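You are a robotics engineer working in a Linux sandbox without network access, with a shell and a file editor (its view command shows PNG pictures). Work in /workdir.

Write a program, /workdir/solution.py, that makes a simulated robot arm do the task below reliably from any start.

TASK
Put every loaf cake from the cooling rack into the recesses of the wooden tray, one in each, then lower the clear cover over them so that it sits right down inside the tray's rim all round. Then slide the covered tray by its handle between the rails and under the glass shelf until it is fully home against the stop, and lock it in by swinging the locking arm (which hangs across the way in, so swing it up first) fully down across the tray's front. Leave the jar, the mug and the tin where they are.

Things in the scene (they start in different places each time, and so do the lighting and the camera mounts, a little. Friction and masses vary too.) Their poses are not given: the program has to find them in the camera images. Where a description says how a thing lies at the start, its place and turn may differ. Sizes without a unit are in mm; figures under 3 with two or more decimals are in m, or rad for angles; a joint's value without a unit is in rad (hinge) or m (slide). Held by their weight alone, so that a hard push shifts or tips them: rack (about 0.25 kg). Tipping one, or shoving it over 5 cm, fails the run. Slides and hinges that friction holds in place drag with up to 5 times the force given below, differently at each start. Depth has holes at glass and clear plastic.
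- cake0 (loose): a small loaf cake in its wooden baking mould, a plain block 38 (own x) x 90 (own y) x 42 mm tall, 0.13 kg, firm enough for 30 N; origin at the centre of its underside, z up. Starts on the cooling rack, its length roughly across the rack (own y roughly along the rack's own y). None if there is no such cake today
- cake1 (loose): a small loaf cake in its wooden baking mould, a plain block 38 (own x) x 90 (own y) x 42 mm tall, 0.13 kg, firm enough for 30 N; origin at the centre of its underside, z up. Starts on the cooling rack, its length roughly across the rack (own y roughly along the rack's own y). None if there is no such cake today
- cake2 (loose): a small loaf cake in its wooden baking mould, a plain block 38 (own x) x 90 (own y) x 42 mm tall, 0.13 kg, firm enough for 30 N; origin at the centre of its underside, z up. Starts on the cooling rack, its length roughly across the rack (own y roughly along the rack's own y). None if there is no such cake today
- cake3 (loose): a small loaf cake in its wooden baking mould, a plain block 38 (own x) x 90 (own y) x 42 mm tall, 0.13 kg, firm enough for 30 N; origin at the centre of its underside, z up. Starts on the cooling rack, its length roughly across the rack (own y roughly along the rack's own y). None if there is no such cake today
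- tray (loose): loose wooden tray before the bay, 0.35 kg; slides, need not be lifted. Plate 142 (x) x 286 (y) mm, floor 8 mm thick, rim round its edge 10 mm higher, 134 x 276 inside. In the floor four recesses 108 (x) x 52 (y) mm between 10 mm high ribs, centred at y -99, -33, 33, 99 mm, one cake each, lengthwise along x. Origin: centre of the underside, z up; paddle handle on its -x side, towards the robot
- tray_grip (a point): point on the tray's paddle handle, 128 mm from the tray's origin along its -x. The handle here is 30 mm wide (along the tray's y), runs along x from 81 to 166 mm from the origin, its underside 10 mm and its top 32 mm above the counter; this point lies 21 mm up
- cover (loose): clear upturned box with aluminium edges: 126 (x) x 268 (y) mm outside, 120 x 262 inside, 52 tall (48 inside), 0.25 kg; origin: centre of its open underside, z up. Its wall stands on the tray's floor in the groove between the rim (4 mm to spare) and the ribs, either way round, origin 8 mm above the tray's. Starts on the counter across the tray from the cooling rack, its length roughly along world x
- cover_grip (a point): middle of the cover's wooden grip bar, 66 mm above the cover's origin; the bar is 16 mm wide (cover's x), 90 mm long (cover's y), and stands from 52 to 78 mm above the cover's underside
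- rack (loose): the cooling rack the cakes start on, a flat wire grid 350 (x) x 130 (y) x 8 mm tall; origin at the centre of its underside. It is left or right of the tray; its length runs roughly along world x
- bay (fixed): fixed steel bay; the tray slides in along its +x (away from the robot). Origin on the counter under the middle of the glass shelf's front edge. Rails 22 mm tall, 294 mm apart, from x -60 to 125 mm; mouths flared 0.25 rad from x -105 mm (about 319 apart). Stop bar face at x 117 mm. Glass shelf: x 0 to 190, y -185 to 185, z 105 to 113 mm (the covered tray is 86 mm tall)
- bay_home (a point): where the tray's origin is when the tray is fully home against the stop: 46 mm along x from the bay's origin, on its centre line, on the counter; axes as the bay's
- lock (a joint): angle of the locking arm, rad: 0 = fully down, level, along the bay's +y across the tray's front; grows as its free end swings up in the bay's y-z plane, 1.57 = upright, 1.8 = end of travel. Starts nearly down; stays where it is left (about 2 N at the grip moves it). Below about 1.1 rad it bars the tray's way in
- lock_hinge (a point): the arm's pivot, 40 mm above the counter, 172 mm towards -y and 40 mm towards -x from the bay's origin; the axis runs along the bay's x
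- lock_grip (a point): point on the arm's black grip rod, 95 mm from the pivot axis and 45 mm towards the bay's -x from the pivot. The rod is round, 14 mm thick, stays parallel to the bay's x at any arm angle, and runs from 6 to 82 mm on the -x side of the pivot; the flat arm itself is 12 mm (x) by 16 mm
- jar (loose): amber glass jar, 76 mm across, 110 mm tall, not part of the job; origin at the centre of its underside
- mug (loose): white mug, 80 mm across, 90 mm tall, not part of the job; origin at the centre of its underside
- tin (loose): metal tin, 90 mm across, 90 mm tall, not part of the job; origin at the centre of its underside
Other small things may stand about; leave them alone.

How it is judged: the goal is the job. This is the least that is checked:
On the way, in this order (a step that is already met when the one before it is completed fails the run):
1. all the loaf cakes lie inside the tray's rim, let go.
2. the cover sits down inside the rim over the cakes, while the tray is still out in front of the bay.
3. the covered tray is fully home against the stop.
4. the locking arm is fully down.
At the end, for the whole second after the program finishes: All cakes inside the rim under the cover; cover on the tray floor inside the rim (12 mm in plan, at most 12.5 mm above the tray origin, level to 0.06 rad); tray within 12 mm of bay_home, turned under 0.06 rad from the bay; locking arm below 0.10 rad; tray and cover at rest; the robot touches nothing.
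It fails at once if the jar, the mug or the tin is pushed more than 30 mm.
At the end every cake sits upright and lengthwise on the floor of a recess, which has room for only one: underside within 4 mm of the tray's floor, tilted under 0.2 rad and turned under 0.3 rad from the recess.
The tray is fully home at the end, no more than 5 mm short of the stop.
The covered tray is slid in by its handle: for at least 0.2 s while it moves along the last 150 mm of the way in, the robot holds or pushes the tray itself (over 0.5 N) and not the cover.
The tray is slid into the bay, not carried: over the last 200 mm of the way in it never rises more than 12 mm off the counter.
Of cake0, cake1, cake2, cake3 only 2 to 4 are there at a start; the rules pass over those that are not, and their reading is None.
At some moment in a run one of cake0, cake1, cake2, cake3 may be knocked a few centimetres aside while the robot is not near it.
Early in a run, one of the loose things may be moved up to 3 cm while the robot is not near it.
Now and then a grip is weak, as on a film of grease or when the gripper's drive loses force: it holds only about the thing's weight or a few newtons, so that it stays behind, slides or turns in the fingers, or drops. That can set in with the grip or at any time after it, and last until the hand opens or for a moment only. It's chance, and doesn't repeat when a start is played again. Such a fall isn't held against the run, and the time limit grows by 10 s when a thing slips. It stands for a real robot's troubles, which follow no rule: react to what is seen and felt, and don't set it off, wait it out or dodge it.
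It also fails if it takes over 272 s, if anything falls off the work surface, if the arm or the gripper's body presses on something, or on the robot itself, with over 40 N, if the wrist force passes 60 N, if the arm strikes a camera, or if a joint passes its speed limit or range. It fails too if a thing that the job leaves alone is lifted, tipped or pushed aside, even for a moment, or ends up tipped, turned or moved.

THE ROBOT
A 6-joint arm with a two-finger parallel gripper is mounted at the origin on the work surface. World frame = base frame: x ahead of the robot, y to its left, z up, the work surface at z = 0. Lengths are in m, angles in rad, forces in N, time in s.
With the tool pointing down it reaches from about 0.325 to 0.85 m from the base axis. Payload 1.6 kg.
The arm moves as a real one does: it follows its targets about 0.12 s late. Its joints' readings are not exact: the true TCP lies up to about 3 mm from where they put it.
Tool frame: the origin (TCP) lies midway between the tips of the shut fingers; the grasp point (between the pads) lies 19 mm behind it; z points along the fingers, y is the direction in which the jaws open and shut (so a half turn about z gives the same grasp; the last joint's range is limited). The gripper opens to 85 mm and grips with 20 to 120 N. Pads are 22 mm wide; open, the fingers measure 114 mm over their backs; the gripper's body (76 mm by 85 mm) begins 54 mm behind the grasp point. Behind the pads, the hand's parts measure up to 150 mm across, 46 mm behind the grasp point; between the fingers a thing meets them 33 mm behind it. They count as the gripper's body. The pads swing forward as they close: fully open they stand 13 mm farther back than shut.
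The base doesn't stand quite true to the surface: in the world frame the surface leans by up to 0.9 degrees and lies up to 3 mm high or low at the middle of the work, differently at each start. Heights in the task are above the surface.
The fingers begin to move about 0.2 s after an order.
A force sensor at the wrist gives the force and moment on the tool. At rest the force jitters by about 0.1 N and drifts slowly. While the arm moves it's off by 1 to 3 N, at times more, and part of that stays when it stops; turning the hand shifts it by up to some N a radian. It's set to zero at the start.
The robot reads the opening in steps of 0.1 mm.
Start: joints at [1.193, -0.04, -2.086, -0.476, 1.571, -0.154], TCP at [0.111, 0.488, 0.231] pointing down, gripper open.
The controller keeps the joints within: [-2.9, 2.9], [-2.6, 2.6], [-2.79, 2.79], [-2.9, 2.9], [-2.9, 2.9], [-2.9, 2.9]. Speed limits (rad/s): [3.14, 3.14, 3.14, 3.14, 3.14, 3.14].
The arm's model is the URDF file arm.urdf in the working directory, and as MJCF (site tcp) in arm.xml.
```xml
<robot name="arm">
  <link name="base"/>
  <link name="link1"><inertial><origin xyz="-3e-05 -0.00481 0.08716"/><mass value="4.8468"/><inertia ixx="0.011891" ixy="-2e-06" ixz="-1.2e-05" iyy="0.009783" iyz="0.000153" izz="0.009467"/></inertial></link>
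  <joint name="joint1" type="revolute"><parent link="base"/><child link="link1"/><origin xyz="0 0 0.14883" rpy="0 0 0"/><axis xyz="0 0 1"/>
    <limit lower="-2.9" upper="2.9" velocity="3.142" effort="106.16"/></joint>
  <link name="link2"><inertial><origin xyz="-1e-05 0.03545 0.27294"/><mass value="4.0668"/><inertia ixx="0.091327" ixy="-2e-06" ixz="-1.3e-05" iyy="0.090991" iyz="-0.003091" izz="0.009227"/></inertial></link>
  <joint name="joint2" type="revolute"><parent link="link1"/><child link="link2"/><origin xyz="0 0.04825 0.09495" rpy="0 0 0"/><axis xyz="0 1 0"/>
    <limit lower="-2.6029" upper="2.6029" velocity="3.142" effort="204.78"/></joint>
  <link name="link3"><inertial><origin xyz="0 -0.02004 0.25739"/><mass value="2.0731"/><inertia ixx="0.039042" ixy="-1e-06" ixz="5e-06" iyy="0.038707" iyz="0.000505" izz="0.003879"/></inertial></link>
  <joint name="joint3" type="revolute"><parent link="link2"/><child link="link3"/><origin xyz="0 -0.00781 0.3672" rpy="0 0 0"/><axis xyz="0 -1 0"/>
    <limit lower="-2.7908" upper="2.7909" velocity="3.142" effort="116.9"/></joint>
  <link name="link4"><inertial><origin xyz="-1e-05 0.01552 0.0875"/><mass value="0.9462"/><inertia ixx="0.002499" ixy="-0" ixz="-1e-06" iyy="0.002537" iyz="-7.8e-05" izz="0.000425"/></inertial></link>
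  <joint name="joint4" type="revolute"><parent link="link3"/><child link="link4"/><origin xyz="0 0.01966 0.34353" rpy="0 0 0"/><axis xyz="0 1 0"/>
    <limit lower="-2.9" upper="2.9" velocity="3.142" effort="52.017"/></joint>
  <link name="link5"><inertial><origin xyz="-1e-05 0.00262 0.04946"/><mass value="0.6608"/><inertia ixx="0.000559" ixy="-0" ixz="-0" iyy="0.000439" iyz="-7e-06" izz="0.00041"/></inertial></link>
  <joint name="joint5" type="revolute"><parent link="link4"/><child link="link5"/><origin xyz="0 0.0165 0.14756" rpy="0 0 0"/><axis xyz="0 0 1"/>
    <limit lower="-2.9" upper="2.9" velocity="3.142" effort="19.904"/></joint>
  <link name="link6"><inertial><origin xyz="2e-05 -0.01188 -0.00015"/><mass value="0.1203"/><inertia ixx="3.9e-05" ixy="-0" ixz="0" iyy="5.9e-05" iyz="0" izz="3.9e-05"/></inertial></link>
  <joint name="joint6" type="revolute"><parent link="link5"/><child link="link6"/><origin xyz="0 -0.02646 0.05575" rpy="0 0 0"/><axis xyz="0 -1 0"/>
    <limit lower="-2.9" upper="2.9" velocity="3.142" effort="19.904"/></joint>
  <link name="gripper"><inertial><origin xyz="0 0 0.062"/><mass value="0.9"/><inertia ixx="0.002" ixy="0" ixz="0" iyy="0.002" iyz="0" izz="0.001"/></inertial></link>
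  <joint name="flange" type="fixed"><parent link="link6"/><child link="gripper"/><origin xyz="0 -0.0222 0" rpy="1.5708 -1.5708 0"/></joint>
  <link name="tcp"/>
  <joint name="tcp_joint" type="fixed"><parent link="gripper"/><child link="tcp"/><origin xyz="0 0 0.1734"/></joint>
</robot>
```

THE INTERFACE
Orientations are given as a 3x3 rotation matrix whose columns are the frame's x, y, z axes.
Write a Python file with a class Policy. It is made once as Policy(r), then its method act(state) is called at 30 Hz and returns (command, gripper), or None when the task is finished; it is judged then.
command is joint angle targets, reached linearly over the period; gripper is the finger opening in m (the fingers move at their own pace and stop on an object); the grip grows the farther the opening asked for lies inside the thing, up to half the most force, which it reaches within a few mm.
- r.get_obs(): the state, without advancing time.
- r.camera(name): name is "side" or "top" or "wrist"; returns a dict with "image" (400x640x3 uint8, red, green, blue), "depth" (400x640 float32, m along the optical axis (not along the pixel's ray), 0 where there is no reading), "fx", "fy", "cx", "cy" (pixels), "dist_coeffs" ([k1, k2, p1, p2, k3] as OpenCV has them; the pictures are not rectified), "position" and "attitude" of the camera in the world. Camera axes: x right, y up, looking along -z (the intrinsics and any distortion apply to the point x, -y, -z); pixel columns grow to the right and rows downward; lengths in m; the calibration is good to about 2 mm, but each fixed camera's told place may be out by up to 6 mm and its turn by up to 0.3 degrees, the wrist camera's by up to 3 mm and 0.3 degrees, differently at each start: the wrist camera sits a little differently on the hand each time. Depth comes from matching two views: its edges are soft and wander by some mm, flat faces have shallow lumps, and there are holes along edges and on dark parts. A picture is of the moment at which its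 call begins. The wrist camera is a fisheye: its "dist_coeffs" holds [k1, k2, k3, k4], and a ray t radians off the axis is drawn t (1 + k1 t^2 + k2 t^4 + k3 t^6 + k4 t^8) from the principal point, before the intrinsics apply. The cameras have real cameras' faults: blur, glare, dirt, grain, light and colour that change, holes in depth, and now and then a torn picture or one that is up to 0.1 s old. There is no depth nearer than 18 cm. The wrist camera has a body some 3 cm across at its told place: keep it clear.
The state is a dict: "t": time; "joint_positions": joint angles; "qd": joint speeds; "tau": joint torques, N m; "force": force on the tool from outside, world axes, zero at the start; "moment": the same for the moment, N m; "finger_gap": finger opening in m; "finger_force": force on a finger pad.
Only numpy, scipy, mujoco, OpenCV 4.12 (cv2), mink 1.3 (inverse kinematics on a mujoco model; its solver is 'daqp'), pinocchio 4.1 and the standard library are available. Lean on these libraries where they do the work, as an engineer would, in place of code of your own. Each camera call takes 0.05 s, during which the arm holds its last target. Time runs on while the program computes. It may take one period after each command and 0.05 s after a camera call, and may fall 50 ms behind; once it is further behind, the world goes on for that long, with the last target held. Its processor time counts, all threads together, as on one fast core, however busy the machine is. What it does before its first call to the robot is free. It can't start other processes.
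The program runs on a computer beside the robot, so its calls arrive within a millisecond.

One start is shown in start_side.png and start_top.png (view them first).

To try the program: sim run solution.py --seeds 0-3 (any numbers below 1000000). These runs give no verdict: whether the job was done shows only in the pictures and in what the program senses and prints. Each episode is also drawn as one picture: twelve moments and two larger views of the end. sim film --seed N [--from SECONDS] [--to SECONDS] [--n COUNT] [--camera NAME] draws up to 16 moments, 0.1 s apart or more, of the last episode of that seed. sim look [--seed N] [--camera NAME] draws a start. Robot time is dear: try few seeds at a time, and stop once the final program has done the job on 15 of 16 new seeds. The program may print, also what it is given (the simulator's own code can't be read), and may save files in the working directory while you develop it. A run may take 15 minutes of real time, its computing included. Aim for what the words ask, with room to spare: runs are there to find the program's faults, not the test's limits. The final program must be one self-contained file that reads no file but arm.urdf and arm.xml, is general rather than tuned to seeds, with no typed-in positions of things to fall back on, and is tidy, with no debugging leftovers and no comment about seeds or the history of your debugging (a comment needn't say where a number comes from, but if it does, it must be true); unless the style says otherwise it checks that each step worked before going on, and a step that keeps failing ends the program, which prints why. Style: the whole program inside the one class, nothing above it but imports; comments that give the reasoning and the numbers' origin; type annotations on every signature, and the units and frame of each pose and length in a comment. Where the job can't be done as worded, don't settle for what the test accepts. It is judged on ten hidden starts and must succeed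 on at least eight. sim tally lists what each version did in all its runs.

View /workdir/start_side.png

View /workdir/start_top.png

```bash
cd /workdir; ls -la; cat arm.xml; sim --help; nproc; python -V
```

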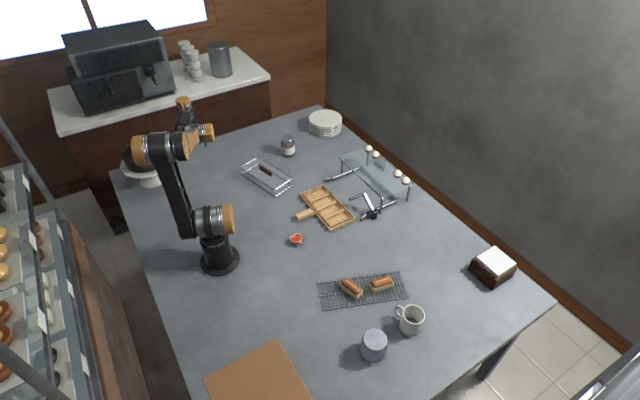

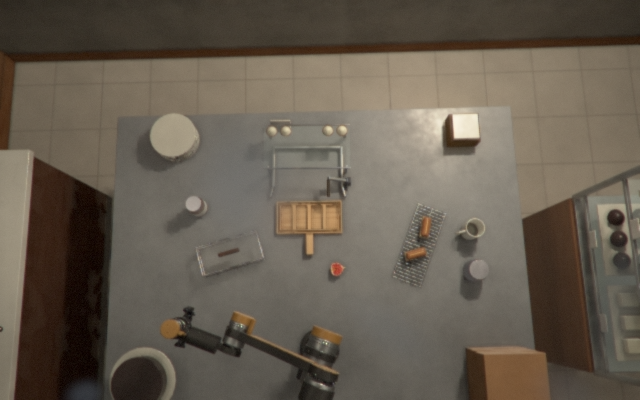

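```text
total 624
drwxr-xr-x  3 agent agent   4096 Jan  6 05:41 .
drwxr-xr-x 23 root  root    4096 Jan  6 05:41 ..
-rw-r--r--  1 agent agent   3058 Jan  1  1970 arm.urdf
-rw-r--r--  1 agent agent   2099 Jan  1  1970 arm.xml
drwxr-xr-x  2 agent agent   4096 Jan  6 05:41 pics
-rw-r--r--  1 agent agent 319267 Jan  1  1970 start_side.png
-rw-r--r--  1 agent agent 295578 Jan  1  1970 start_top.png
<mujoco model="arm">
  <compiler angle="radian" eulerseq="XYZ"/>
  <worldbody>
    <body name="link1" pos="0 0 0.14883" euler="0 0 0">
      <joint name="joint1" axis="0 0 1" range="-2.9 2.9" armature="0.575"/>
      <inertial pos="-3e-05 -0.00481 0.08716" mass="4.8468" fullinertia="0.011891 0.009783 0.009467 -2e-06 -1.2e-05 0.000153"/>
      <body name="link2" pos="0 0.04825 0.09495" euler="0 0 0">
        <joint name="joint2" axis="0 1 0" range="-2.6029 2.6029" armature="0.982"/>
        <inertial pos="-1e-05 0.03545 0.27294" mass="4.0668" fullinertia="0.091327 0.090991 0.009227 -2e-06 -1.3e-05 -0.003091"/>
        <body name="link3" pos="0 -0.00781 0.3672" euler="0 0 0">
          <joint name="joint3" axis="0 -1 0" range="-2.7908 2.7909" armature="0.412"/>
          <inertial pos="0 -0.02004 0.25739" mass="2.0731" fullinertia="0.039042 0.038707 0.003879 -1e-06 5e-06 0.000505"/>
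          <body name="link4" pos="0 0.01966 0.34353" euler="0 0 0">
            <joint name="joint4" axis="0 1 0" range="-2.9 2.9" armature="0.0703"/>
            <inertial pos="-1e-05 0.01552 0.0875" mass="0.9462" fullinertia="0.002499 0.002537 0.000425 -0 -1e-06 -7.8e-05"/>
            <body name="link5" pos="0 0.0165 0.14756" euler="0 0 0">
              <joint name="joint5" axis="0 0 1" range="-2.9 2.9" armature="0.0204"/>
              <inertial pos="-1e-05 0.00262 0.04946" mass="0.6608" fullinertia="0.000559 0.000439 0.00041 -0 -0 -7e-06"/>
              <body name="link6" pos="0 -0.02646 0.05575" euler="0 0 0">
                <joint name="joint6" axis="0 -1 0" range="-2.9 2.9" armature="0.0141"/>
                <inertial pos="2e-05 -0.01188 -0.00015" mass="0.1203" fullinertia="3.9e-05 5.9e-05 3.9e-05 -0 0 0"/>
                <body name="gripper" pos="0 -0.0222 0" euler="1.5708 -1.5708 0">
                  <inertial pos="0 0 0.062" mass="0.9" diaginertia="0.002 0.002 0.001"/>
                  <site name="tcp" pos="0 0 0.1734"/>
                </body>
              </body>
            </body>
          </body>
        </body>
      </body>
    </body>
  </worldbody>
</mujoco>usage: sim [-h] {run,look,film,tally} ...

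positional arguments:
  {run,look,film,tally}

options:
  -h, --help            show this help message and exit
4
Python 3.13.15
```

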